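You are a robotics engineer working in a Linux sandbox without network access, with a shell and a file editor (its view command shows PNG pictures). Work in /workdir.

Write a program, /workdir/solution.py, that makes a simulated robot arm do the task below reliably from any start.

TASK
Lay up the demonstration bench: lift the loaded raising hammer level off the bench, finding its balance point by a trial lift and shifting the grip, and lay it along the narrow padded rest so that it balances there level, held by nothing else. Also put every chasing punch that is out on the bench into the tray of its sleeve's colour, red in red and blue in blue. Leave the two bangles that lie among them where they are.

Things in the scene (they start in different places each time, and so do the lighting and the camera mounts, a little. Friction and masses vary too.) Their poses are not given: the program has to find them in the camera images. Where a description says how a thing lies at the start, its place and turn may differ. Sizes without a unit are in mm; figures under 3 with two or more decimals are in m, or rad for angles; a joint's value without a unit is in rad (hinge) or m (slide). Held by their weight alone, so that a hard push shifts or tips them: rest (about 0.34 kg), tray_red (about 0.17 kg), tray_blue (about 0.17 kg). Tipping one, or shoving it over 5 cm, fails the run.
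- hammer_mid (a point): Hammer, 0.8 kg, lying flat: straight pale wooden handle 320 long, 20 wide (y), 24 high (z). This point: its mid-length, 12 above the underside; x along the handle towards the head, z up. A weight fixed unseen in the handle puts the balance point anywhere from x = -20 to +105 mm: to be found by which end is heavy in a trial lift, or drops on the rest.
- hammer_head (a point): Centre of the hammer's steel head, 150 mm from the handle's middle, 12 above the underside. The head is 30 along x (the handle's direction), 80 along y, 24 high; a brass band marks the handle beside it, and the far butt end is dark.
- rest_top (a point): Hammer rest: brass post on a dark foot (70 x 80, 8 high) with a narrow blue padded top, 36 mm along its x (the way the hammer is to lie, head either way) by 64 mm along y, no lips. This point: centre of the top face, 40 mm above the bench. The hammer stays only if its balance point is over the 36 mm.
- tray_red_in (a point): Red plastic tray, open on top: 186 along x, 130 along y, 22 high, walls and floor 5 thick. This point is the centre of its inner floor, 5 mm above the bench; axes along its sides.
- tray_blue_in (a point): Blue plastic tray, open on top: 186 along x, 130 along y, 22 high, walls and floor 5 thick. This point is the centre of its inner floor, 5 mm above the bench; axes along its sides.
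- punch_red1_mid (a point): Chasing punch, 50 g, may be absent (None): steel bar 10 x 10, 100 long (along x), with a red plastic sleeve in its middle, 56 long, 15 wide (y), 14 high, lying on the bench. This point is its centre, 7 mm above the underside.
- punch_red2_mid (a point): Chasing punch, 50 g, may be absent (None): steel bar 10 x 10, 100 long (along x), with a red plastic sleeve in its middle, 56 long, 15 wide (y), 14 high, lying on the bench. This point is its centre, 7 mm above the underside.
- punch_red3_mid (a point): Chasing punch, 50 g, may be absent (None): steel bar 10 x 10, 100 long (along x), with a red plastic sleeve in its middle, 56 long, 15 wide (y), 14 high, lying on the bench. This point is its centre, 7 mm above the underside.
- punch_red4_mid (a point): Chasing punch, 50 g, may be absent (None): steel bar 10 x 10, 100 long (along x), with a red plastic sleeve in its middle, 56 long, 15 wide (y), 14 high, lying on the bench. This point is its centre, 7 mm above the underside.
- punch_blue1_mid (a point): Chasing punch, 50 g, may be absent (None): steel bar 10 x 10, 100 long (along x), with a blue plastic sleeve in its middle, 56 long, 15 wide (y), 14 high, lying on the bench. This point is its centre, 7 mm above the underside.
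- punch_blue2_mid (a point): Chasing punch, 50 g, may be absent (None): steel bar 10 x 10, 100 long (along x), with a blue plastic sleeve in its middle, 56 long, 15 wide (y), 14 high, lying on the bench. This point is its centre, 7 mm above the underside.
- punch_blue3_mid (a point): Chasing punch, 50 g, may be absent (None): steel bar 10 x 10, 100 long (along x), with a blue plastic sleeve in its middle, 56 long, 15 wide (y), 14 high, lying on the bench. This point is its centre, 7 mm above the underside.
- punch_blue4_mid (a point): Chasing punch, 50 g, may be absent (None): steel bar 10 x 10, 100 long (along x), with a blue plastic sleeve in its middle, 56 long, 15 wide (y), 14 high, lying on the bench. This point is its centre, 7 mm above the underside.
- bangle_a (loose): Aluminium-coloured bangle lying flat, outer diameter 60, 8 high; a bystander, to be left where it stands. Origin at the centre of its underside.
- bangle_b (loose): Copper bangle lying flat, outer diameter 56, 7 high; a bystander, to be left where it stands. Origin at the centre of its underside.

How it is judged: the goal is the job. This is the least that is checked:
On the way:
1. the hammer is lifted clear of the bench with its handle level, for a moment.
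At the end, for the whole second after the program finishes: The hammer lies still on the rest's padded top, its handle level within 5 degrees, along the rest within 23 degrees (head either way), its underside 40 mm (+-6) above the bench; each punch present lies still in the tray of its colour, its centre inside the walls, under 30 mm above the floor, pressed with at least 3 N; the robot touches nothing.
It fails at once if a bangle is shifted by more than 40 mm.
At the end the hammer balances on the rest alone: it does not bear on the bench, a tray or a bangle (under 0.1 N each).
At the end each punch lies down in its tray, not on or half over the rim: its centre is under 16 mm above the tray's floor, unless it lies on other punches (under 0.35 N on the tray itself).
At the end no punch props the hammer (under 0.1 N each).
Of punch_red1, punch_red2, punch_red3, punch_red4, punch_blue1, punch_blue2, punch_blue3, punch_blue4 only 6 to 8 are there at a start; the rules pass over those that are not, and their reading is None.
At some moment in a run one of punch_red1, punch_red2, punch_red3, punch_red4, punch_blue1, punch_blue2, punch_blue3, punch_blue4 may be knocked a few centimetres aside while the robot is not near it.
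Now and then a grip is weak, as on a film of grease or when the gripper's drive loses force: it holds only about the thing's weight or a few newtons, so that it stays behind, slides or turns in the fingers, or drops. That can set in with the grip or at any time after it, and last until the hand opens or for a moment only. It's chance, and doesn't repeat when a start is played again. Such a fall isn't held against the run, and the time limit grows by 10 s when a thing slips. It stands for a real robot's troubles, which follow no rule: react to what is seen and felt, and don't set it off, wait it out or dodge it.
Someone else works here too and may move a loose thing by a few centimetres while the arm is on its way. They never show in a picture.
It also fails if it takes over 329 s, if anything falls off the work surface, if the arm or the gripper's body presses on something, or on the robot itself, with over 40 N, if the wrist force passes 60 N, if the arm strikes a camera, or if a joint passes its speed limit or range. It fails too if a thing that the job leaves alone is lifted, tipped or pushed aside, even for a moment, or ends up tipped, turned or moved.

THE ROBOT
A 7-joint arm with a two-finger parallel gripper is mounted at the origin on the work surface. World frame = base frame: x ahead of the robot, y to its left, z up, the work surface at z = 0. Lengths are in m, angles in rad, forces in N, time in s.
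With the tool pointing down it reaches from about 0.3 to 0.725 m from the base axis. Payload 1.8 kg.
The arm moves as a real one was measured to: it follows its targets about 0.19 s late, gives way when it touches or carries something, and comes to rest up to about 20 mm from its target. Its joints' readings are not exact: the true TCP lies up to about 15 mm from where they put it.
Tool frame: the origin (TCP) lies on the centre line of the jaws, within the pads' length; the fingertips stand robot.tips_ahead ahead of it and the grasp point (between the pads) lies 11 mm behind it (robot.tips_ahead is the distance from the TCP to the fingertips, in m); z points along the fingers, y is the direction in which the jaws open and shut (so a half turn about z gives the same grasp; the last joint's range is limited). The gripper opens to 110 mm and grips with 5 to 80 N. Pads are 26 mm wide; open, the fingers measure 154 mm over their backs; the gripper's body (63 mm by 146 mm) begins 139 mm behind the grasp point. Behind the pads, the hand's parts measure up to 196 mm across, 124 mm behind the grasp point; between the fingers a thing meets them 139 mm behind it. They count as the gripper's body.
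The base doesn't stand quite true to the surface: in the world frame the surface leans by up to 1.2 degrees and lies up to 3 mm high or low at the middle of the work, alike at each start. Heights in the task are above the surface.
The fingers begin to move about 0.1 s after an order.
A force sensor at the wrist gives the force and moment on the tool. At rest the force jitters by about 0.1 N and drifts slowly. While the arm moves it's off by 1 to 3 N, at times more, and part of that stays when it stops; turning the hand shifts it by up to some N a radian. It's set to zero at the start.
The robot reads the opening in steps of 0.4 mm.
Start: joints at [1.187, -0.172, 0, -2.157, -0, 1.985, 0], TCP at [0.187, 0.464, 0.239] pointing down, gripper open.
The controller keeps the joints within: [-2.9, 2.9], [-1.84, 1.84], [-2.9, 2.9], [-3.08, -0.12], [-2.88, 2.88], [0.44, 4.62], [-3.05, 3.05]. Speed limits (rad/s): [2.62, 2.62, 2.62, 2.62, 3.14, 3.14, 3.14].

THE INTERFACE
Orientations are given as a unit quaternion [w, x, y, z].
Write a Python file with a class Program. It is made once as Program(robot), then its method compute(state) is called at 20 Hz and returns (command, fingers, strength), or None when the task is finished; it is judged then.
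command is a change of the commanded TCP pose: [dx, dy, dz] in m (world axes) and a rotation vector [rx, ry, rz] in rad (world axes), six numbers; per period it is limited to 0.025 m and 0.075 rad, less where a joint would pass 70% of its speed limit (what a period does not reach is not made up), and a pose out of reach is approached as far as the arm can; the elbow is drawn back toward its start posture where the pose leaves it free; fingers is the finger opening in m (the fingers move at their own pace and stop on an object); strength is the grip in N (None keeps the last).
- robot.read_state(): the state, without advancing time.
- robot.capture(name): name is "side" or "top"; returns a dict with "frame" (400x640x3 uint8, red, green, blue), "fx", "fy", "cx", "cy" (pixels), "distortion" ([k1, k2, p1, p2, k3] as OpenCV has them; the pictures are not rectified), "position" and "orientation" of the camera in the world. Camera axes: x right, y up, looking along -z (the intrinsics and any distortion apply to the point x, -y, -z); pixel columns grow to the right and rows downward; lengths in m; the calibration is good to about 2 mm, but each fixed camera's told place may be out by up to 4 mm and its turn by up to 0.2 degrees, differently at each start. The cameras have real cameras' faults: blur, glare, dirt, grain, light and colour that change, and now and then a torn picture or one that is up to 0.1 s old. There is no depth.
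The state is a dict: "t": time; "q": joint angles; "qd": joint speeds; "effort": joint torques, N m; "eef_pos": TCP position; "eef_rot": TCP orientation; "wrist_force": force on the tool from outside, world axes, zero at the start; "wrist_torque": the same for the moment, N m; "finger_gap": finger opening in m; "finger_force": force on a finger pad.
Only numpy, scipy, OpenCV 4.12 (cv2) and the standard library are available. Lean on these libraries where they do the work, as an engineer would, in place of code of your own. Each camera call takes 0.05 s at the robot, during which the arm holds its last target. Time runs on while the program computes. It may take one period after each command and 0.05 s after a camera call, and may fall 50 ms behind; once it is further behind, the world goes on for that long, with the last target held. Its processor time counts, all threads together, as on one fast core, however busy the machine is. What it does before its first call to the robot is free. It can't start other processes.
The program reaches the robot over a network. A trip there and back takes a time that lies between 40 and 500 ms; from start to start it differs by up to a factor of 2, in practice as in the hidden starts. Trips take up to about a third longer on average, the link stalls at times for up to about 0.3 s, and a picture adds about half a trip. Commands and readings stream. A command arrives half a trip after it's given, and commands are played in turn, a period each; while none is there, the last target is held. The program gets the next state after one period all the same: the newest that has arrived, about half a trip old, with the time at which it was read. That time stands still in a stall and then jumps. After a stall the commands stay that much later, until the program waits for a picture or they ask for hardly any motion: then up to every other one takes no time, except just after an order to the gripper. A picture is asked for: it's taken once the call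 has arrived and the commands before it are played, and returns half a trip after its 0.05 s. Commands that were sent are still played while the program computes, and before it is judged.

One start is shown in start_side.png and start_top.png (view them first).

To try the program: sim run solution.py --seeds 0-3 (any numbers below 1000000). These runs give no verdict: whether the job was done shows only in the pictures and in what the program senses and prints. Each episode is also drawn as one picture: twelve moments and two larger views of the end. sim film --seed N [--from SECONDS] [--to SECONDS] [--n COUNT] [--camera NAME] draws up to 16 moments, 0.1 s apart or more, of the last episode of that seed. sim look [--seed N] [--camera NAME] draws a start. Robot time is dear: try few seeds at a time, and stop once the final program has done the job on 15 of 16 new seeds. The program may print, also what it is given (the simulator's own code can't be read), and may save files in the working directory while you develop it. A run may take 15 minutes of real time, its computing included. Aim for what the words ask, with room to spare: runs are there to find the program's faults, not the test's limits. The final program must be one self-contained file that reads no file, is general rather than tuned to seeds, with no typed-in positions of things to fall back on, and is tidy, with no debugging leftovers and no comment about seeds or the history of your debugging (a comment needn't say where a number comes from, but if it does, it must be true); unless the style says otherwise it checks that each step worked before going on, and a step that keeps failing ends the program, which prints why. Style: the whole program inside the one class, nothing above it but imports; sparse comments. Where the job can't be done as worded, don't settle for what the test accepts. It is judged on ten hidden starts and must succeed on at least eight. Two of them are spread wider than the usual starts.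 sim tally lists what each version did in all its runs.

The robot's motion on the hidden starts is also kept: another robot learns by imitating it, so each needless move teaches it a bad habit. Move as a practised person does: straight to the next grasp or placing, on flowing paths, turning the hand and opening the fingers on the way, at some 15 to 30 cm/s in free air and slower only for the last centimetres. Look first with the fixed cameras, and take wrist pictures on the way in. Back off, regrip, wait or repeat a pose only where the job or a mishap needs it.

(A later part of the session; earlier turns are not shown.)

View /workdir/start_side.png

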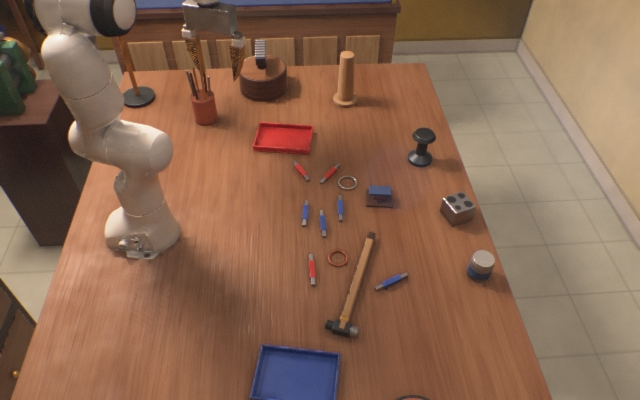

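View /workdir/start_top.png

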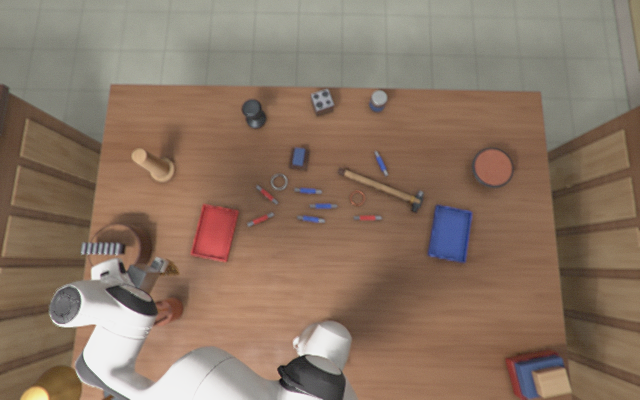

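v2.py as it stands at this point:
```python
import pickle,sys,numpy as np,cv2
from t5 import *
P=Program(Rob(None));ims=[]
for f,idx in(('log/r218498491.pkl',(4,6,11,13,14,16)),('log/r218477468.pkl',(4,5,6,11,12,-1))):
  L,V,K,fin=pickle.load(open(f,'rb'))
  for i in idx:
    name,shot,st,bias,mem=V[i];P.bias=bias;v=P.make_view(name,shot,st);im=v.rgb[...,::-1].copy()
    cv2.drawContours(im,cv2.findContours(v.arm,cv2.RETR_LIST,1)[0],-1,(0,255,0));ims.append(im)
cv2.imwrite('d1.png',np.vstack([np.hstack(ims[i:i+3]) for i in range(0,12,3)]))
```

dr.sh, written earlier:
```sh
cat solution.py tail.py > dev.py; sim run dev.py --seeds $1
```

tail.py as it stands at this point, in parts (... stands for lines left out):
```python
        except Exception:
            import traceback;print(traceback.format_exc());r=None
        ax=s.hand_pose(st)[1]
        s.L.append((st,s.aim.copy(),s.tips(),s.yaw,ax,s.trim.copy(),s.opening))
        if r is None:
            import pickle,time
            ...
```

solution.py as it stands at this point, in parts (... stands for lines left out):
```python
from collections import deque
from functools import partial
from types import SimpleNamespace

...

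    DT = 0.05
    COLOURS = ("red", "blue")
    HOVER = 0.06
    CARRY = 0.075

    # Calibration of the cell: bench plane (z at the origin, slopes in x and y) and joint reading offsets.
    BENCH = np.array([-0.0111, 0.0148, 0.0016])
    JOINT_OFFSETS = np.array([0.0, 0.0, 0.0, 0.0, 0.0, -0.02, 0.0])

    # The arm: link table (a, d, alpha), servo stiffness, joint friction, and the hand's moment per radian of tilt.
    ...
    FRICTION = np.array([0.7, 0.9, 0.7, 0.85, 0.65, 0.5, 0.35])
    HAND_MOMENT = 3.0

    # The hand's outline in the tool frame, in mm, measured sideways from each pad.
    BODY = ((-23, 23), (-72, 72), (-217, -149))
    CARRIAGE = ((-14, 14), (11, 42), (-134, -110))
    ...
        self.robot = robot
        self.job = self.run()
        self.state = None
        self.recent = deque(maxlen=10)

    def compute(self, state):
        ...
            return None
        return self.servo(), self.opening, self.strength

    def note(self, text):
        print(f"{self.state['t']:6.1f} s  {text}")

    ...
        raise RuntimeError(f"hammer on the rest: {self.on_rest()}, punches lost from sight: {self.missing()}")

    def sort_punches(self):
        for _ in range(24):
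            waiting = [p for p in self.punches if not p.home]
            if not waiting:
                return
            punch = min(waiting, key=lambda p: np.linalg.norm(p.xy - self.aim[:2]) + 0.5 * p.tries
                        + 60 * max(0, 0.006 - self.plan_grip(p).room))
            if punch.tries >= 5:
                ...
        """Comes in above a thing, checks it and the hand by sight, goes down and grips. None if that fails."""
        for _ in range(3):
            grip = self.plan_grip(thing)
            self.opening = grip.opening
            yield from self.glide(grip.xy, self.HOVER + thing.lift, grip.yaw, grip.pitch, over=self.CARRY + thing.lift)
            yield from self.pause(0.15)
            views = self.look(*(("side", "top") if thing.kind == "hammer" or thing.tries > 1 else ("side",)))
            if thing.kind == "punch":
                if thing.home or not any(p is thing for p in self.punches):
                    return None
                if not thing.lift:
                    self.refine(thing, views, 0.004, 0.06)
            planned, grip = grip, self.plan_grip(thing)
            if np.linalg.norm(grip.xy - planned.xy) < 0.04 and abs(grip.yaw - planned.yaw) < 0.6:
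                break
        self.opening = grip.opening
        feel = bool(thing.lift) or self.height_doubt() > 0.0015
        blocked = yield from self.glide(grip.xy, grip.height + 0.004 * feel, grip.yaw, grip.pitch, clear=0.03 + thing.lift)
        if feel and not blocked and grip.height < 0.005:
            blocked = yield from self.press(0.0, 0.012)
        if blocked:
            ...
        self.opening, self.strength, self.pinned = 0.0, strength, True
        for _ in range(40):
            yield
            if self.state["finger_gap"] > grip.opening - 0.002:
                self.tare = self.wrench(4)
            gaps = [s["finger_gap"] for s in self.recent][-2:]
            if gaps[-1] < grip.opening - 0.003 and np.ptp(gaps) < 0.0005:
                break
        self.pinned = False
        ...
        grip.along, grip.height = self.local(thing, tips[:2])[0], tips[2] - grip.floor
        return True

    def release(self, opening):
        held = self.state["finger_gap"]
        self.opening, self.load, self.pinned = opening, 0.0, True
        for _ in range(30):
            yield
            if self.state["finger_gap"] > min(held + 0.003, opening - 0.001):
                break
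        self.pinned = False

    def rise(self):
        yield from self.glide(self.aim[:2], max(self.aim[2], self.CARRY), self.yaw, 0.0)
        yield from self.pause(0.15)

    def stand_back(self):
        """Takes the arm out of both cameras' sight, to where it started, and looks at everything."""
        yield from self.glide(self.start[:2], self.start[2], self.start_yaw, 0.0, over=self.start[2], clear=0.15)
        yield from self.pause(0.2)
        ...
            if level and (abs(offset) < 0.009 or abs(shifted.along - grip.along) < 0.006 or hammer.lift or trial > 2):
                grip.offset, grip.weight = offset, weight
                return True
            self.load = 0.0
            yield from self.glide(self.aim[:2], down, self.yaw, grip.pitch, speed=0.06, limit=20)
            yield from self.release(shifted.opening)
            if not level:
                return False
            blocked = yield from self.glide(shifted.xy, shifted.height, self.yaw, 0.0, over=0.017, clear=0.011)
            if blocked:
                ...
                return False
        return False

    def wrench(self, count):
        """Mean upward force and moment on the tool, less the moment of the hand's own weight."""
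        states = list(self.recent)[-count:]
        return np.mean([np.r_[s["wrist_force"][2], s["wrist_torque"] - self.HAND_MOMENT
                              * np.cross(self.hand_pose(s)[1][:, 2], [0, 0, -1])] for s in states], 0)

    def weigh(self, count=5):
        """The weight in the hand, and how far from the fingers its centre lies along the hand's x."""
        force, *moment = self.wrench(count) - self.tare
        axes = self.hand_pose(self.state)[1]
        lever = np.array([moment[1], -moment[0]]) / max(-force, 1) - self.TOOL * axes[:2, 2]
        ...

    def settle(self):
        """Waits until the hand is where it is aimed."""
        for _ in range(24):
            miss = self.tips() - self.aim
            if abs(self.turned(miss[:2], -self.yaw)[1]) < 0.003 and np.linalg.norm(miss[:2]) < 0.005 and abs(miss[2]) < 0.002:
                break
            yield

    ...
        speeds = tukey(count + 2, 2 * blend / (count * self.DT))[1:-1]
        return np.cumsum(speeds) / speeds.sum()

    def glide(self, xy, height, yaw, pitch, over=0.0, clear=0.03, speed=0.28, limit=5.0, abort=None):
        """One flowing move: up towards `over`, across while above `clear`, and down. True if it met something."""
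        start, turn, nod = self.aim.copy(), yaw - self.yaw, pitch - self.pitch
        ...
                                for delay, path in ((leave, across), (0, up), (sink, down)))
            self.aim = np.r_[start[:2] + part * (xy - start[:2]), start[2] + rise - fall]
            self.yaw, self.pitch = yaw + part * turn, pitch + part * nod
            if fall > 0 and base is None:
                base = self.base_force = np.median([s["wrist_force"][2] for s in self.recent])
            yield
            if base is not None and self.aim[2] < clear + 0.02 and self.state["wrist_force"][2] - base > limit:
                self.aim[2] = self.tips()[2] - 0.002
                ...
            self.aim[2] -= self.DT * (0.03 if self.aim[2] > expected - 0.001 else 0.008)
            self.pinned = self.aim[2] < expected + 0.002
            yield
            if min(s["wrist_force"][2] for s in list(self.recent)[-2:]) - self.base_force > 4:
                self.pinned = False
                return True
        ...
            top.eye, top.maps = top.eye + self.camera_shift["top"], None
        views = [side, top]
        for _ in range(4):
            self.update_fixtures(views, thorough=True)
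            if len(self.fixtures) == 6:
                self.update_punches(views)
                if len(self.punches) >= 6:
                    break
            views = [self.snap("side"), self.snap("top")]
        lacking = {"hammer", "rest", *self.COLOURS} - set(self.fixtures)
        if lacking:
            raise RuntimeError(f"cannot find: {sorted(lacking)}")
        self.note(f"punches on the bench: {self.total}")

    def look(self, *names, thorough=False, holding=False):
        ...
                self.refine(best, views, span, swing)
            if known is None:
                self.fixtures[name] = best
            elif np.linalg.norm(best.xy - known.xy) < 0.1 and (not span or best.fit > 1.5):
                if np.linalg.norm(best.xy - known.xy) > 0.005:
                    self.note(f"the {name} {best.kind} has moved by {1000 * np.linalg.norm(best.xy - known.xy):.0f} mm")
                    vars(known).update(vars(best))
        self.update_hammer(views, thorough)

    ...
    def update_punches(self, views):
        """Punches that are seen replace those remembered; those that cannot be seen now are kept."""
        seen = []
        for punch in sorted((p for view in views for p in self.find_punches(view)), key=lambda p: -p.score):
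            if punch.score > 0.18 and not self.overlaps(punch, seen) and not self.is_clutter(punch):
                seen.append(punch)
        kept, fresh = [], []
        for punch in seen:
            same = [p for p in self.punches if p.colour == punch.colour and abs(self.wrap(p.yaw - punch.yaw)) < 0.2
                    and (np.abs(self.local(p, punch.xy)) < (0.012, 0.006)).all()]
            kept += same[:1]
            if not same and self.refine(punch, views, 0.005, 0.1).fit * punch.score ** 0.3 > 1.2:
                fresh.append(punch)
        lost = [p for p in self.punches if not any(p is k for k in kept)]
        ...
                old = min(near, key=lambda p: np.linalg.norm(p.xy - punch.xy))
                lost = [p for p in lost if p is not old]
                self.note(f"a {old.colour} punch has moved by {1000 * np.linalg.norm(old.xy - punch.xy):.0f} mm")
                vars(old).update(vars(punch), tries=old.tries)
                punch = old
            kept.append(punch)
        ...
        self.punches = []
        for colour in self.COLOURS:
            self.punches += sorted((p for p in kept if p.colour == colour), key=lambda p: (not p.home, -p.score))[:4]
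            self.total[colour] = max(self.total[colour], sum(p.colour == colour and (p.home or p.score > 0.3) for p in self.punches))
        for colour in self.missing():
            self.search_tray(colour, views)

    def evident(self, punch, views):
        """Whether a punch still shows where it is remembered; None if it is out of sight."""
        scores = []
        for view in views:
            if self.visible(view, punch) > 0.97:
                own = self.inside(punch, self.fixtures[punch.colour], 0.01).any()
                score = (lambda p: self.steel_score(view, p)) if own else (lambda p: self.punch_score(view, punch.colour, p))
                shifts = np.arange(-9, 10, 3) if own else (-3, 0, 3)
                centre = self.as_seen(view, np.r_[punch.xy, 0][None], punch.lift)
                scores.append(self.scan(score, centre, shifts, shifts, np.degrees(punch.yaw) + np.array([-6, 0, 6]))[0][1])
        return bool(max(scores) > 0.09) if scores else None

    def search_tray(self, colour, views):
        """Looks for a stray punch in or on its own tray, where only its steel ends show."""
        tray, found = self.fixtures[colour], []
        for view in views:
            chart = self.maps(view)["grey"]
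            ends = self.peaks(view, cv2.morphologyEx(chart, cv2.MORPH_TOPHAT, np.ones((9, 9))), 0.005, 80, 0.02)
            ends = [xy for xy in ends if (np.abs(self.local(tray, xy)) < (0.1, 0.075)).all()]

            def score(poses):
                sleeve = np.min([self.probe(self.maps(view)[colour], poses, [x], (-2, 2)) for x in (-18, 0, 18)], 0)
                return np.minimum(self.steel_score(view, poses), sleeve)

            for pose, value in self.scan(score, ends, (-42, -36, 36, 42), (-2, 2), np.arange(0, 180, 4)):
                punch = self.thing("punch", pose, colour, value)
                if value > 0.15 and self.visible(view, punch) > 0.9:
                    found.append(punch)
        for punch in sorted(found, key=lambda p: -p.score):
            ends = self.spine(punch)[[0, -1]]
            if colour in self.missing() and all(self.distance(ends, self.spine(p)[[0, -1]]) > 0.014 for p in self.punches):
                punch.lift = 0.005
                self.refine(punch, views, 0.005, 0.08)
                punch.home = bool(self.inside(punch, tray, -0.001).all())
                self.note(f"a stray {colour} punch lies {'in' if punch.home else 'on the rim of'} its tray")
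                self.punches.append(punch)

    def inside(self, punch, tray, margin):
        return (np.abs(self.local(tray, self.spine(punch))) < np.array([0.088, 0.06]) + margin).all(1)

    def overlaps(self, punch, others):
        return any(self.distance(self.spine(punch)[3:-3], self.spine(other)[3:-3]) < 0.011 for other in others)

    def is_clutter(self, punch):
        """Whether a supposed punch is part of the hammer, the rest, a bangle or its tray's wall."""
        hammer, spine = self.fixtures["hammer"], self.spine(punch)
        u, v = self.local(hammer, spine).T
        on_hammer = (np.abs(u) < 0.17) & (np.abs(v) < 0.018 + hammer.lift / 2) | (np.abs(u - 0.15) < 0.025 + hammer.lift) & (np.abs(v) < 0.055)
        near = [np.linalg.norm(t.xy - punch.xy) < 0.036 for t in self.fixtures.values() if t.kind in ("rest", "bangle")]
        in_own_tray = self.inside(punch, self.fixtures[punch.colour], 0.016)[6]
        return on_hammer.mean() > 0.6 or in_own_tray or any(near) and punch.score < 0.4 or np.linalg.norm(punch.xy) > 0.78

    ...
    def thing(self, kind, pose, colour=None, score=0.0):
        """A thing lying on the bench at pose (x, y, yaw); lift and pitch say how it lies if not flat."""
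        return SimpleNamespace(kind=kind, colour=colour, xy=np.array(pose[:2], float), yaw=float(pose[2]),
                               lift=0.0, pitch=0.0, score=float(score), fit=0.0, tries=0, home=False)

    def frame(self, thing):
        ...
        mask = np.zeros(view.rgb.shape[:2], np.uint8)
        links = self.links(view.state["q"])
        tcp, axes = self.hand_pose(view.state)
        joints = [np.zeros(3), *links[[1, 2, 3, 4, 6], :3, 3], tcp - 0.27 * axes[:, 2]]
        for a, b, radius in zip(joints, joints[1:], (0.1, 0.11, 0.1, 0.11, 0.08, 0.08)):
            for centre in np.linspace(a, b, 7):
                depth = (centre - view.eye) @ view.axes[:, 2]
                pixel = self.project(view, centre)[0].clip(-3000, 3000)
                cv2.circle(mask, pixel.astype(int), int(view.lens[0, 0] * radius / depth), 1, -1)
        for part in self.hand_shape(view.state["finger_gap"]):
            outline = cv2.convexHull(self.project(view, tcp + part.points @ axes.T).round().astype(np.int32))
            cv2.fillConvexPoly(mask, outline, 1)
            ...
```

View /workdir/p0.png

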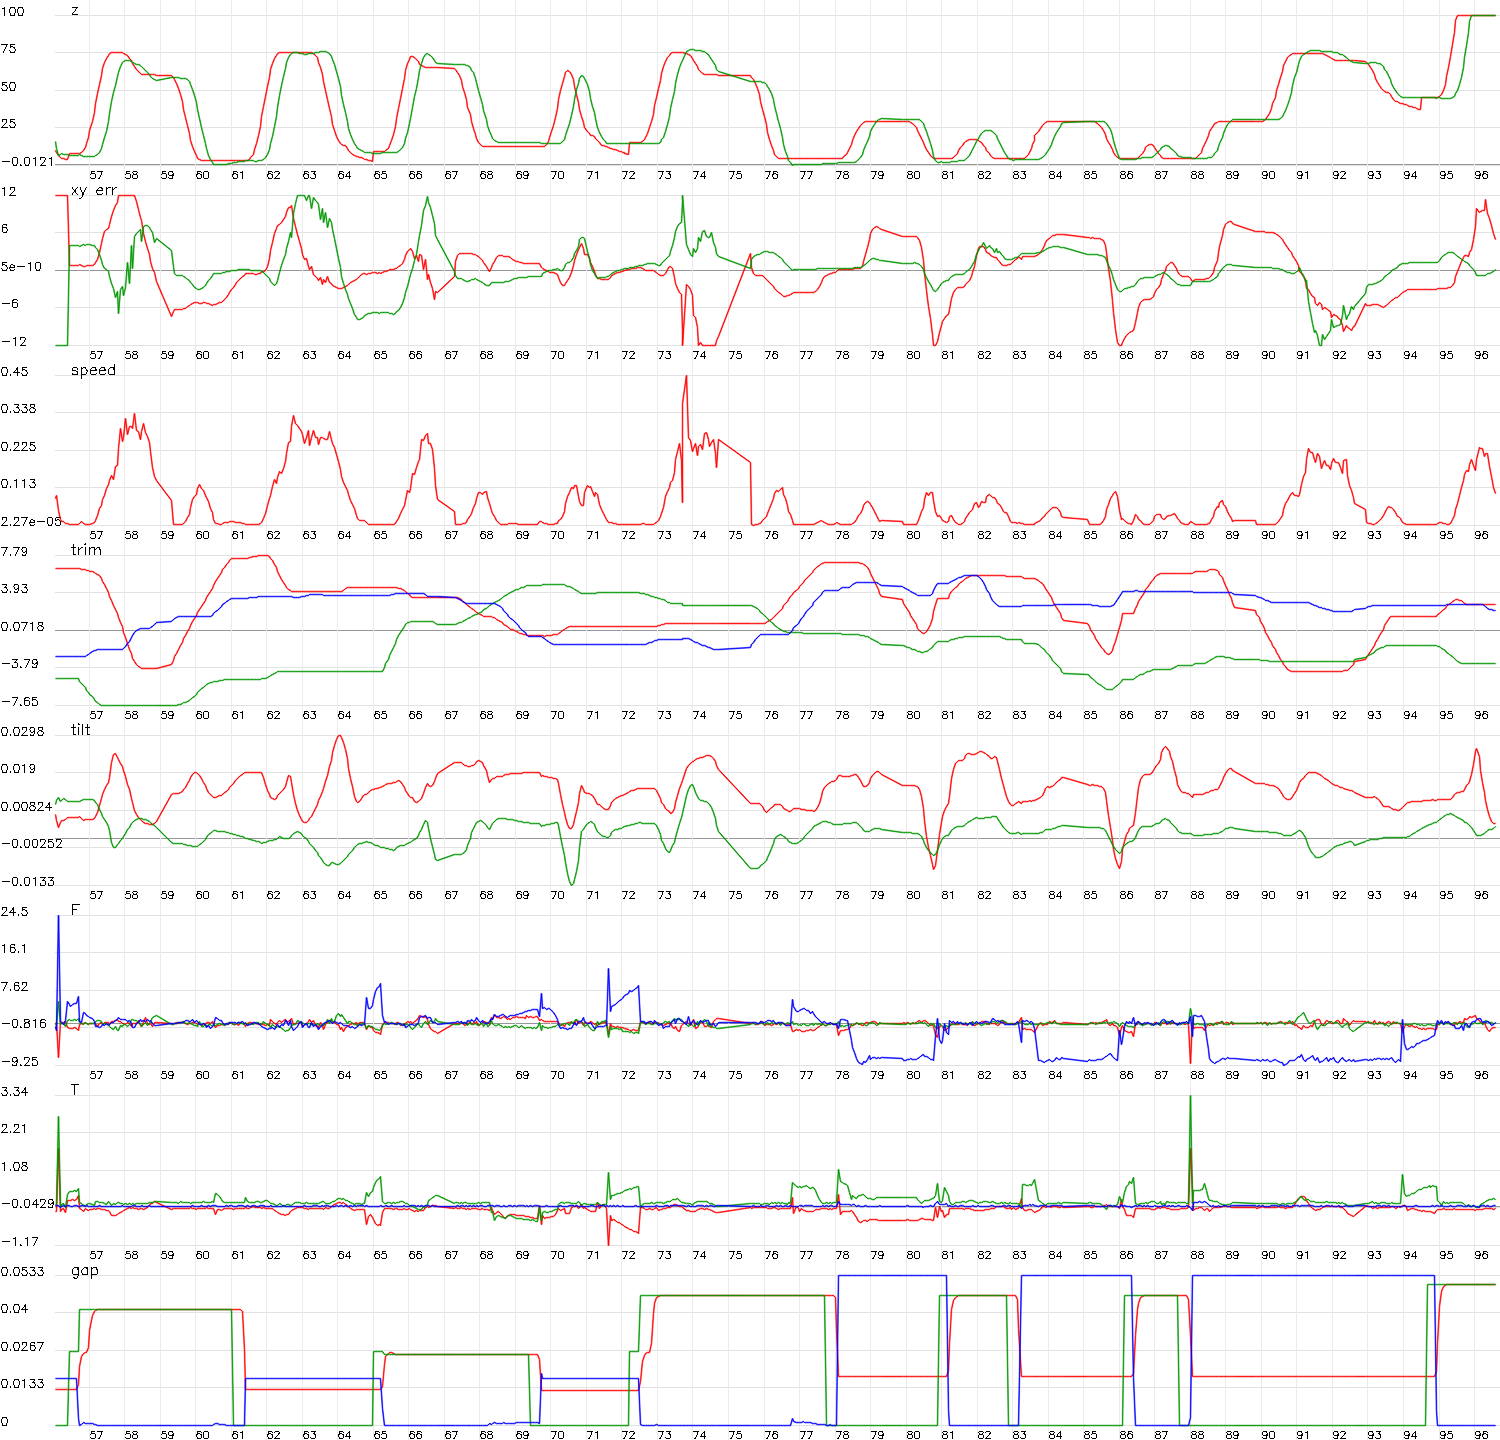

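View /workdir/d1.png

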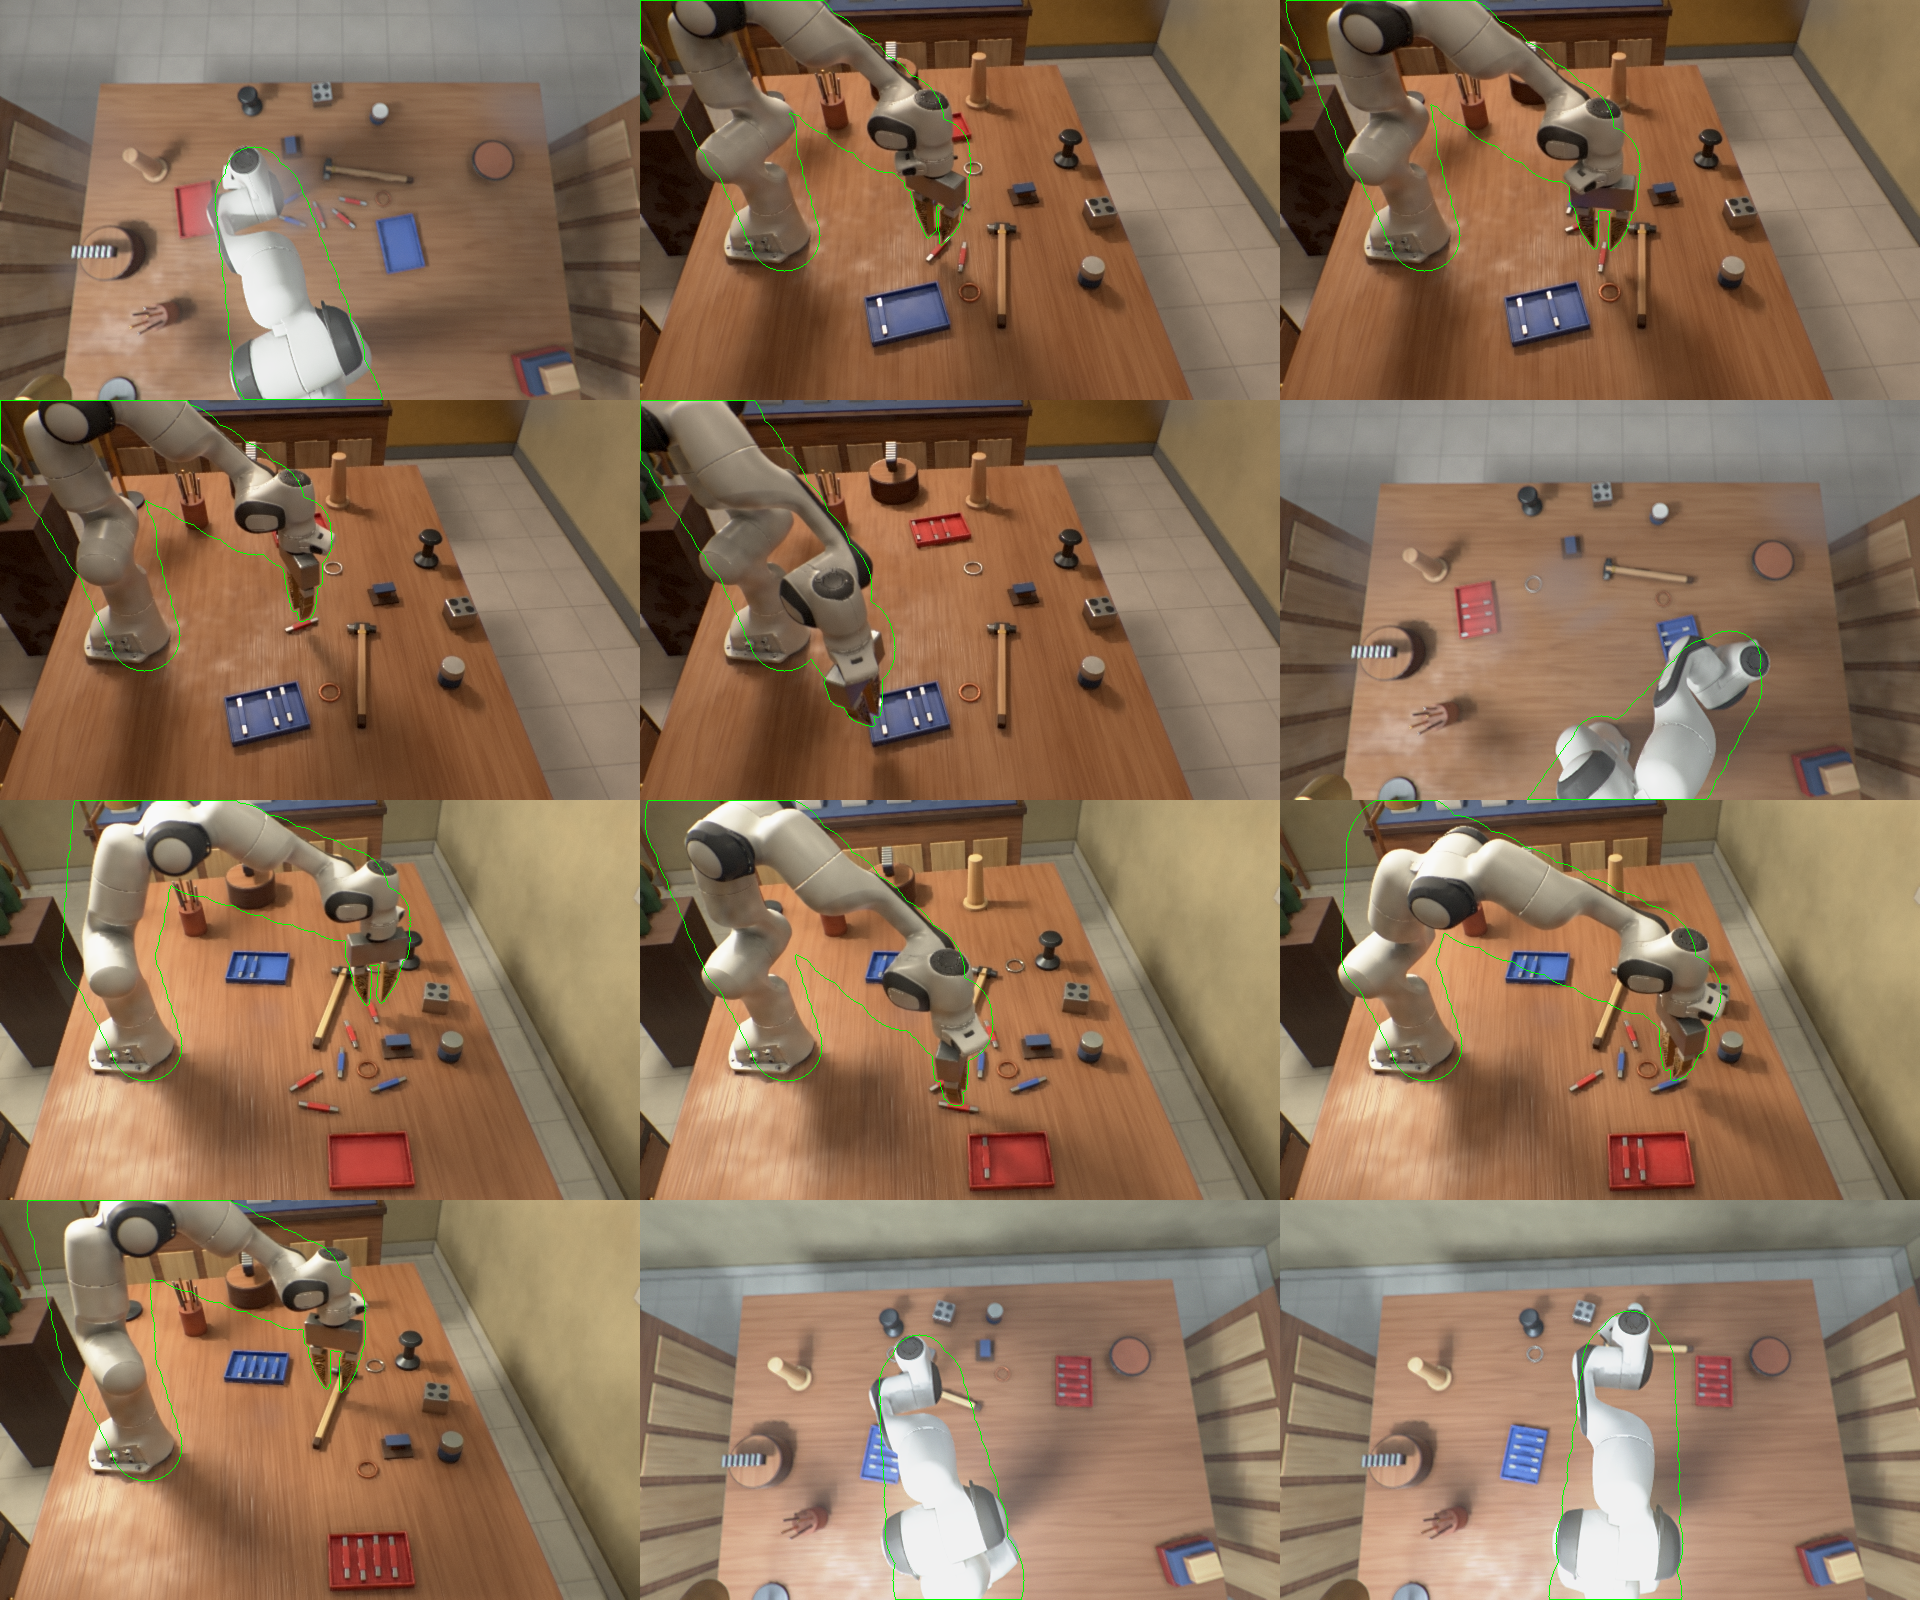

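```bash
cd /workdir; python3 - <<'E'
s=open('solution.py').read()
def rep(a,b,n=1):
    global s
    assert s.count(a)>=1,a
    s=s.replace(a,b)
def between(a,b,new):
    global s
    i=s.index(a);j=s.index(b,i);s=s[:i]+new+s[j:]
between("        joints = [np.zeros(3), *links","        for part in self.hand_shape(view.state",'''        spots = [(links[link] @ np.r_[point, 1])[:3] for link, point, _ in self.ARM]
        for a, b, (_, _, radius) in zip(spots, spots[1:], self.ARM):
            centres = np.linspace(a, b, 7)
            for pixel, depth in zip(self.project(view, centres), (centres - view.eye) @ view.axes[:, 2]):
                cv2.circle(mask, pixel.clip(-3000, 3000).astype(int), int(view.lens[0, 0] * radius / depth), 1, -1)
''')
rep('''    # The hand's outline''','''    # A chain of spheres that covers the arm: link, point on it, radius up to the next point.
    ARM = ((0, (0, 0, -0.333), 0.115), (0, (0, 0, 0), 0.115), (2, (0, 0, 0), 0.12), (3, (0, 0, 0), 0.11),
           (4, (0, 0.02, -0.26), 0.085), (4, (0, 0.06, 0), 0.08), (4, (0, -0.01, 0), 0.075), (6, (0, 0, -0.15), 0.068),
           (6, (0, 0, -0.01), 0.06), (6, (0.04, 0.04, -0.025), 0))

    # The hand's outline''')
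rep("    HOVER = 0.06\n    CARRY = 0.075\n","    HOVER = 0.075\n")
rep("self.CARRY","self.HOVER")
rep('''            self.opening = grip.opening
            yield from self.glide(grip.xy, self.HOVER + thing.lift, grip.yaw, grip.pitch, over=self.HOVER + thing.lift)
''','''            yield from self.glide(grip.xy, self.HOVER + thing.lift, grip.yaw, grip.pitch, opening=grip.opening)
''')
rep('''        self.opening = grip.opening
        feel =''','''        self.opening, looked = grip.opening, views[-1].state["t"]
        feel =''')
rep('''        if feel and not blocked and grip.height''','''        self.tare = self.wrench([s for s in [views[-1].state, *self.recent] if 0 <= s["t"] - looked < 0.5][:5])
        if feel and not blocked and grip.height''')
rep('''            if self.state["finger_gap"] > grip.opening - 0.002:
                self.tare = self.wrench(4)
''','')
rep('''            gaps = [s["finger_gap"] for s in self.recent][-2:]
            if gaps[-1] < grip.opening - 0.003 and np.ptp(gaps) < 0.0005:''','''            gaps = [s["finger_gap"] for s in self.latest(3)]
            if gaps[-1] < grip.opening - 0.003 and (np.ptp(gaps) < 0.0005 or self.state["finger_force"] > 0.7 * strength):''')
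between("    def release(self","    def rise(",'''    def release(self, opening):
        self.opening, self.load, self.pinned = opening, 0.0, True
        yield from self.pause(0.2)
        self.pinned = False

''')
rep("deque(maxlen=10)","deque(maxlen=60)")
rep("    def note(self","    def latest(self, count):\n        return list(self.recent)[-count:]\n\n    def note(self")
rep("def wrench(self, count):","def wrench(self, states):")
rep("        states = list(self.recent)[-count:]\n","")
rep("self.wrench(count) - self.tare","self.wrench(self.latest(count)) - self.tare")
rep('''for s in self.recent])
            yield''','''for s in self.latest(8)])
            yield''')
rep("list(self.recent)[-2:]","self.latest(2)")
rep("limit=5.0, abort=None):","limit=5.0, opening=None, abort=None):")
rep('''            if fall > 0 and base is None:''','''            if opening and self.aim[2] > min(clear + 0.015, top - 0.001):
                self.opening = opening
            if fall > 0 and base is None:''')
rep('''        for _ in range(24):
            miss = self.tips() - self.aim
            if abs(self.turned(miss[:2], -self.yaw)[1]) < 0.003 and np.linalg.norm(miss[:2]) < 0.005 and abs(miss[2]) < 0.002:
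                break
            yield''','''        yield from self.pause(0.15)
        for _ in range(20):
            if (np.abs(self.turned(self.tips()[:2] - self.aim[:2], -self.yaw)) < (0.007, 0.004)).all():
                break
            yield''')
rep('''            self.load = 0.0
            yield from self.glide(self.aim[:2], down, self.yaw, grip.pitch, speed=0.06, limit=20)
''','''            yield from self.glide(self.aim[:2], down, self.yaw, grip.pitch, speed=0.06, limit=20)
            self.load = 0.0
            yield from self.pause(0.2)
''')
# scene tracking
rep('''            elif np.linalg.norm(best.xy - known.xy) < 0.1 and (not span or best.fit > 1.5):
                if np.linalg.norm(best.xy - known.xy) > 0.005:
                    self.note(f"the {name} {best.kind} has moved by {1000 * np.linalg.norm(best.xy - known.xy):.0f} mm")
                    vars(known).update(vars(best))''','''            elif 0.008 < np.linalg.norm(best.xy - known.xy) < 0.1:
                if not span or best.fit > self.refine(copy(known), views, 0.003, 0.02).fit + 0.15:
                    self.note(f"the {best.kind} has moved by {1000 * np.linalg.norm(best.xy - known.xy):.0f} mm")
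                    vars(known).update(vars(best))''')
rep("from functools","from copy import copy\nfrom functools")
rep('''            self.total[colour] = max(self.total[colour], sum(p.colour == colour and (p.home or p.score > 0.3) for p in self.punches))
''','''            sure = [p for p in self.punches if p.colour == colour and (p.home or p.sightings > 1)]
            self.total[colour] = max(self.total[colour], len(sure))
''')
rep('''        seen = []
        for punch in sorted((p for view in views for p in self.find_punches(view)), key=lambda p: -p.score):
            if punch.score > 0.18 and not self.overlaps(punch, seen) and not self.is_clutter(punch):
                seen.append(punch)
''','''        found = sorted((p for view in views for p in self.find_punches(view)), key=lambda p: -p.score)
        seen = []
        for punch in found:
            if punch.score > 0.18 and not self.overlaps(punch, seen) and not self.is_clutter(punch):
                punch.sightings = sum(self.overlaps(punch, [other]) for other in found)
                seen.append(punch)
''')
rep('''            kept += same[:1]
''','''            for old in same[:1]:
                old.sightings += punch.sightings
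                kept.append(old)
''')
rep("tries=0, home=False)","tries=0, sightings=0, home=False)")
rep("tries=old.tries)","tries=old.tries, sightings=old.sightings + 1)")
rep('''        self.note(f"punches on the bench''','''        self.empty = {view.name: self.maps(view)["grey"] for view in views}, {c: copy(self.fixtures[c]) for c in self.COLOURS}
        self.note(f"punches on the bench''')
between("    def evident(self","    def inside(self",'''    def evident(self, punch, views):
        """Whether a punch still shows where it is remembered; None if it is out of sight."""
        scores = []
        for view in views:
            if self.visible(view, punch) > 0.97:
                own = self.inside(punch, self.fixtures[punch.colour], 0.016)[6]
                score = self.tray_scorer(view, punch.colour) if own else partial(self.punch_score, view, punch.colour)
                shifts = np.arange(-9, 10, 3) if own else (-3, 0, 3)
                centre = self.as_seen(view, np.r_[punch.xy, 0][None], punch.lift)
                scores.append(self.scan(score, centre, shifts, shifts, np.degrees(punch.yaw) + np.array([-6, 0, 6]))[0][1])
        return bool(max(scores) > 0.09) if scores else None

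    def new_steel(self, view, colour):
        """A map of what is greyer in and round a tray than when it was empty."""
        grey, tray, then = self.maps(view)["grey"], self.fixtures[colour], self.empty[1][colour]
        turn = self.turned(np.eye(2), self.wrap(tray.yaw - then.yaw)).T
        shift = (tray.xy - self.AREA[0] - turn @ (then.xy - self.AREA[0])) / self.CELL
        before = cv2.warpAffine(self.empty[0][view.name], np.c_[turn, shift], grey.shape[::-1], borderMode=cv2.BORDER_REPLICATE)
        return (grey - before) * (1 - self.maps(view)["hidden"])

    def tray_scorer(self, view, colour):
        """Scores poses of a punch in its own tray, where only its steel ends stand out."""
        chart = self.new_steel(view, colour)

        def score(poses):
            ends = np.minimum(*[self.probe(chart, poses, (35 * side, 44 * side), (-1.5, 1.5)) for side in (-1, 1)])
            return ends - np.max([self.probe(chart, poses, [x], [0]) for x in (-16, 0, 16)], 0)

        return score

    def search_tray(self, colour, views):
        """Looks for a stray punch in or on its own tray."""
        tray, found = self.fixtures[colour], []
        for view in views:
            ends = [xy for xy in self.peaks(view, self.new_steel(view, colour), 0.005, 100, 0.03)
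                    if (np.abs(self.local(tray, xy)) < (0.11, 0.085)).all()][:12]
            for pose, value in self.scan(self.tray_scorer(view, colour), ends, (-42, -36, 36, 42), (-2, 2), np.arange(0, 180, 4)):
                punch = self.thing("punch", self.as_seen(view, pose[None], -0.003)[0], colour, value)
                punch.lift = 0.005
                if value > 0.13 and self.visible(view, punch) > 0.9 and self.inside(punch, tray, 0.016)[6]:
                    found.append(self.refine(punch, views, 0.005, 0.08))
        for punch in sorted(found, key=lambda p: -p.score * (p.fit - 1)):
            ends = self.spine(punch)[[1, -2]]
            shared = sum(any(self.distance(end[None], self.spine(p)[[1, -2]]) < 0.012 for p in self.punches) for end in ends)
            if colour in self.missing() and shared < 2 and punch.fit > 1.3 + 0.4 * shared and not self.overlaps(punch, self.punches):
                punch.home, punch.sightings = bool(self.inside(punch, tray, 0.001).all()), 2
                self.note(f"a stray {colour} punch lies {'in' if punch.home else 'on the rim of'} its tray")
                self.punches.append(punch)

''')
rep('''            self.update_fixtures(views, thorough=True)
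            if len(self.fixtures) == 6:
                self.update_punches(views)
''','''            self.update_fixtures(views, thorough=True)
            if len(self.fixtures) == 6:
                self.empty = {view.name: self.maps(view)["grey"] for view in views}, {c: copy(self.fixtures[c]) for c in self.COLOURS}
                self.update_punches(views)
''')
rep('''        self.empty = {view.name: self.maps(view)["grey"] for view in views}, {c: copy(self.fixtures[c]) for c in self.COLOURS}
        self.note(f"punches on the bench''','''        self.note(f"punches on the bench''')
rep("[0.0, 0.0, 0.0, 0.0, 0.0, -0.02, 0.0]","[-0.001, 0.009, 0.0, -0.001, 0.0, -0.019, 0.0]")
open('solution.py','w').write(s)
t=open('tail.py').read()
t=t.replace("s.trim.copy(),s.opening)","s.trim.copy(),s.opening,s.sent,s.joints.copy(),s.drag.copy(),s.lift,s.wanted[-1] if s.wanted else None)")
open('tail.py','w').write(t)
E
python3 v2.py; sh dr.sh 2-3
```

View /workdir/d1.png

```text
seed 2: ran (81.31 s, 3.01 s of it while the program computed)
  peaks (forces smoothed over 0.04 s; joint_speed as a share of its limit): {'wrist_N': 9.85, 'joint_speed': 0.58}; upsets: ['hammer was moved 19 mm at 38.3 s', 'punch_blue4 knocked at 53.1 s']
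  printed:
       0.0 s  punches on the bench: {'red': 3, 'blue': 4}
       2.9 s  a red punch has moved by 1 mm
       2.9 s  a red punch has moved by 1 mm
       7.6 s  blue punch laid in its tray
       9.8 s  a red punch has moved by 1 mm
      15.2 s  blue punch laid in its tray
      17.7 s  a red punch has moved by 1 mm
      17.7 s  a red punch has moved by 1 mm
      23.1 s  blue punch laid in its tray
      25.7 s  a red punch has moved by 0 mm
      25.7 s  a red punch has moved by 1 mm
      28.8 s  the red punch slipped out
      36.5 s  red punch laid in its tray
      43.5 s  red punch laid in its tray
      51.1 s  blue punch laid in its tray
      59.3 s  red punch laid in its tray
      66.5 s  trial lift: 8.1 N, +31 mm from the grip, drooping +0 degrees
      71.5 s  trial lift: 7.9 N, -0 mm from the grip, drooping +0 degrees
      76.8 s  hammer let down +4 mm from the rest's height
      78.7 s  done: the punches are in their trays and the hammer balances on the rest
    log/r218717632.pkl lag 7 bias [-0.7, 10.8, 0.9, -0.1, 0.3, -17.8, -0.0, 3.7, -0.1, 0.8, 4.8, 0.3, -0.1, -0.2, 0.2, -0.5]
seed 3: ran (115.24 s, 7.19 s of it while the program computed)
  peaks (forces smoothed over 0.04 s; joint_speed as a share of its limit): {'wrist_N': 16.79, 'joint_speed': 0.56}; upsets: ['hammer was moved 25 mm at 2.8 s', 'punch_blue4 knocked at 32.2 s']
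  printed:
       0.0 s  punches on the bench: {'red': 4, 'blue': 4}
       9.4 s  blue punch laid in its tray
      17.4 s  red punch laid in its tray
      25.4 s  blue punch laid in its tray
      32.6 s  the red punch met something 24 mm above the tray's floor
      33.7 s  a blue punch has moved by 76 mm
      33.7 s  a stray red punch lies in its tray
      33.7 s  a stray red punch lies on the rim of its tray
      36.4 s  red punch laid in its tray
      44.3 s  blue punch laid in its tray
      51.9 s  blue punch laid in its tray
      60.1 s  red punch laid in its tray
      67.7 s  red punch laid in its tray
      74.4 s  trial lift: -0.0 N, -15 mm from the grip, drooping -14 degrees
      82.7 s  trial lift: 7.5 N, -40 mm from the grip, drooping +0 degrees
      89.5 s  no hold on the hammer: the fingers closed to 9 mm
      97.8 s  trial lift: 7.1 N, -44 mm from the grip, drooping +0 degrees
     104.2 s  no hold on the hammer: the fingers closed to 9 mm
     110.7 s  no hold on the hammer: the fingers closed to 10 mm
    Stopped: hammer on the rest: False, punches lost from sight: []
    log/r218750101.pkl lag 7 bias [-0.5, 16.0, -1.7, 1.2, 2.3, -18.0, -0.0, 2.7, -1.4, 0.1, -0.6, 0.4, -0.9, 1.2, -0.1, -0.9]
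seed 2 drawn, picture: /workdir/pics/film_22_2.png
seed 3 drawn, picture: /workdir/pics/film_22_3.png
2 run
```

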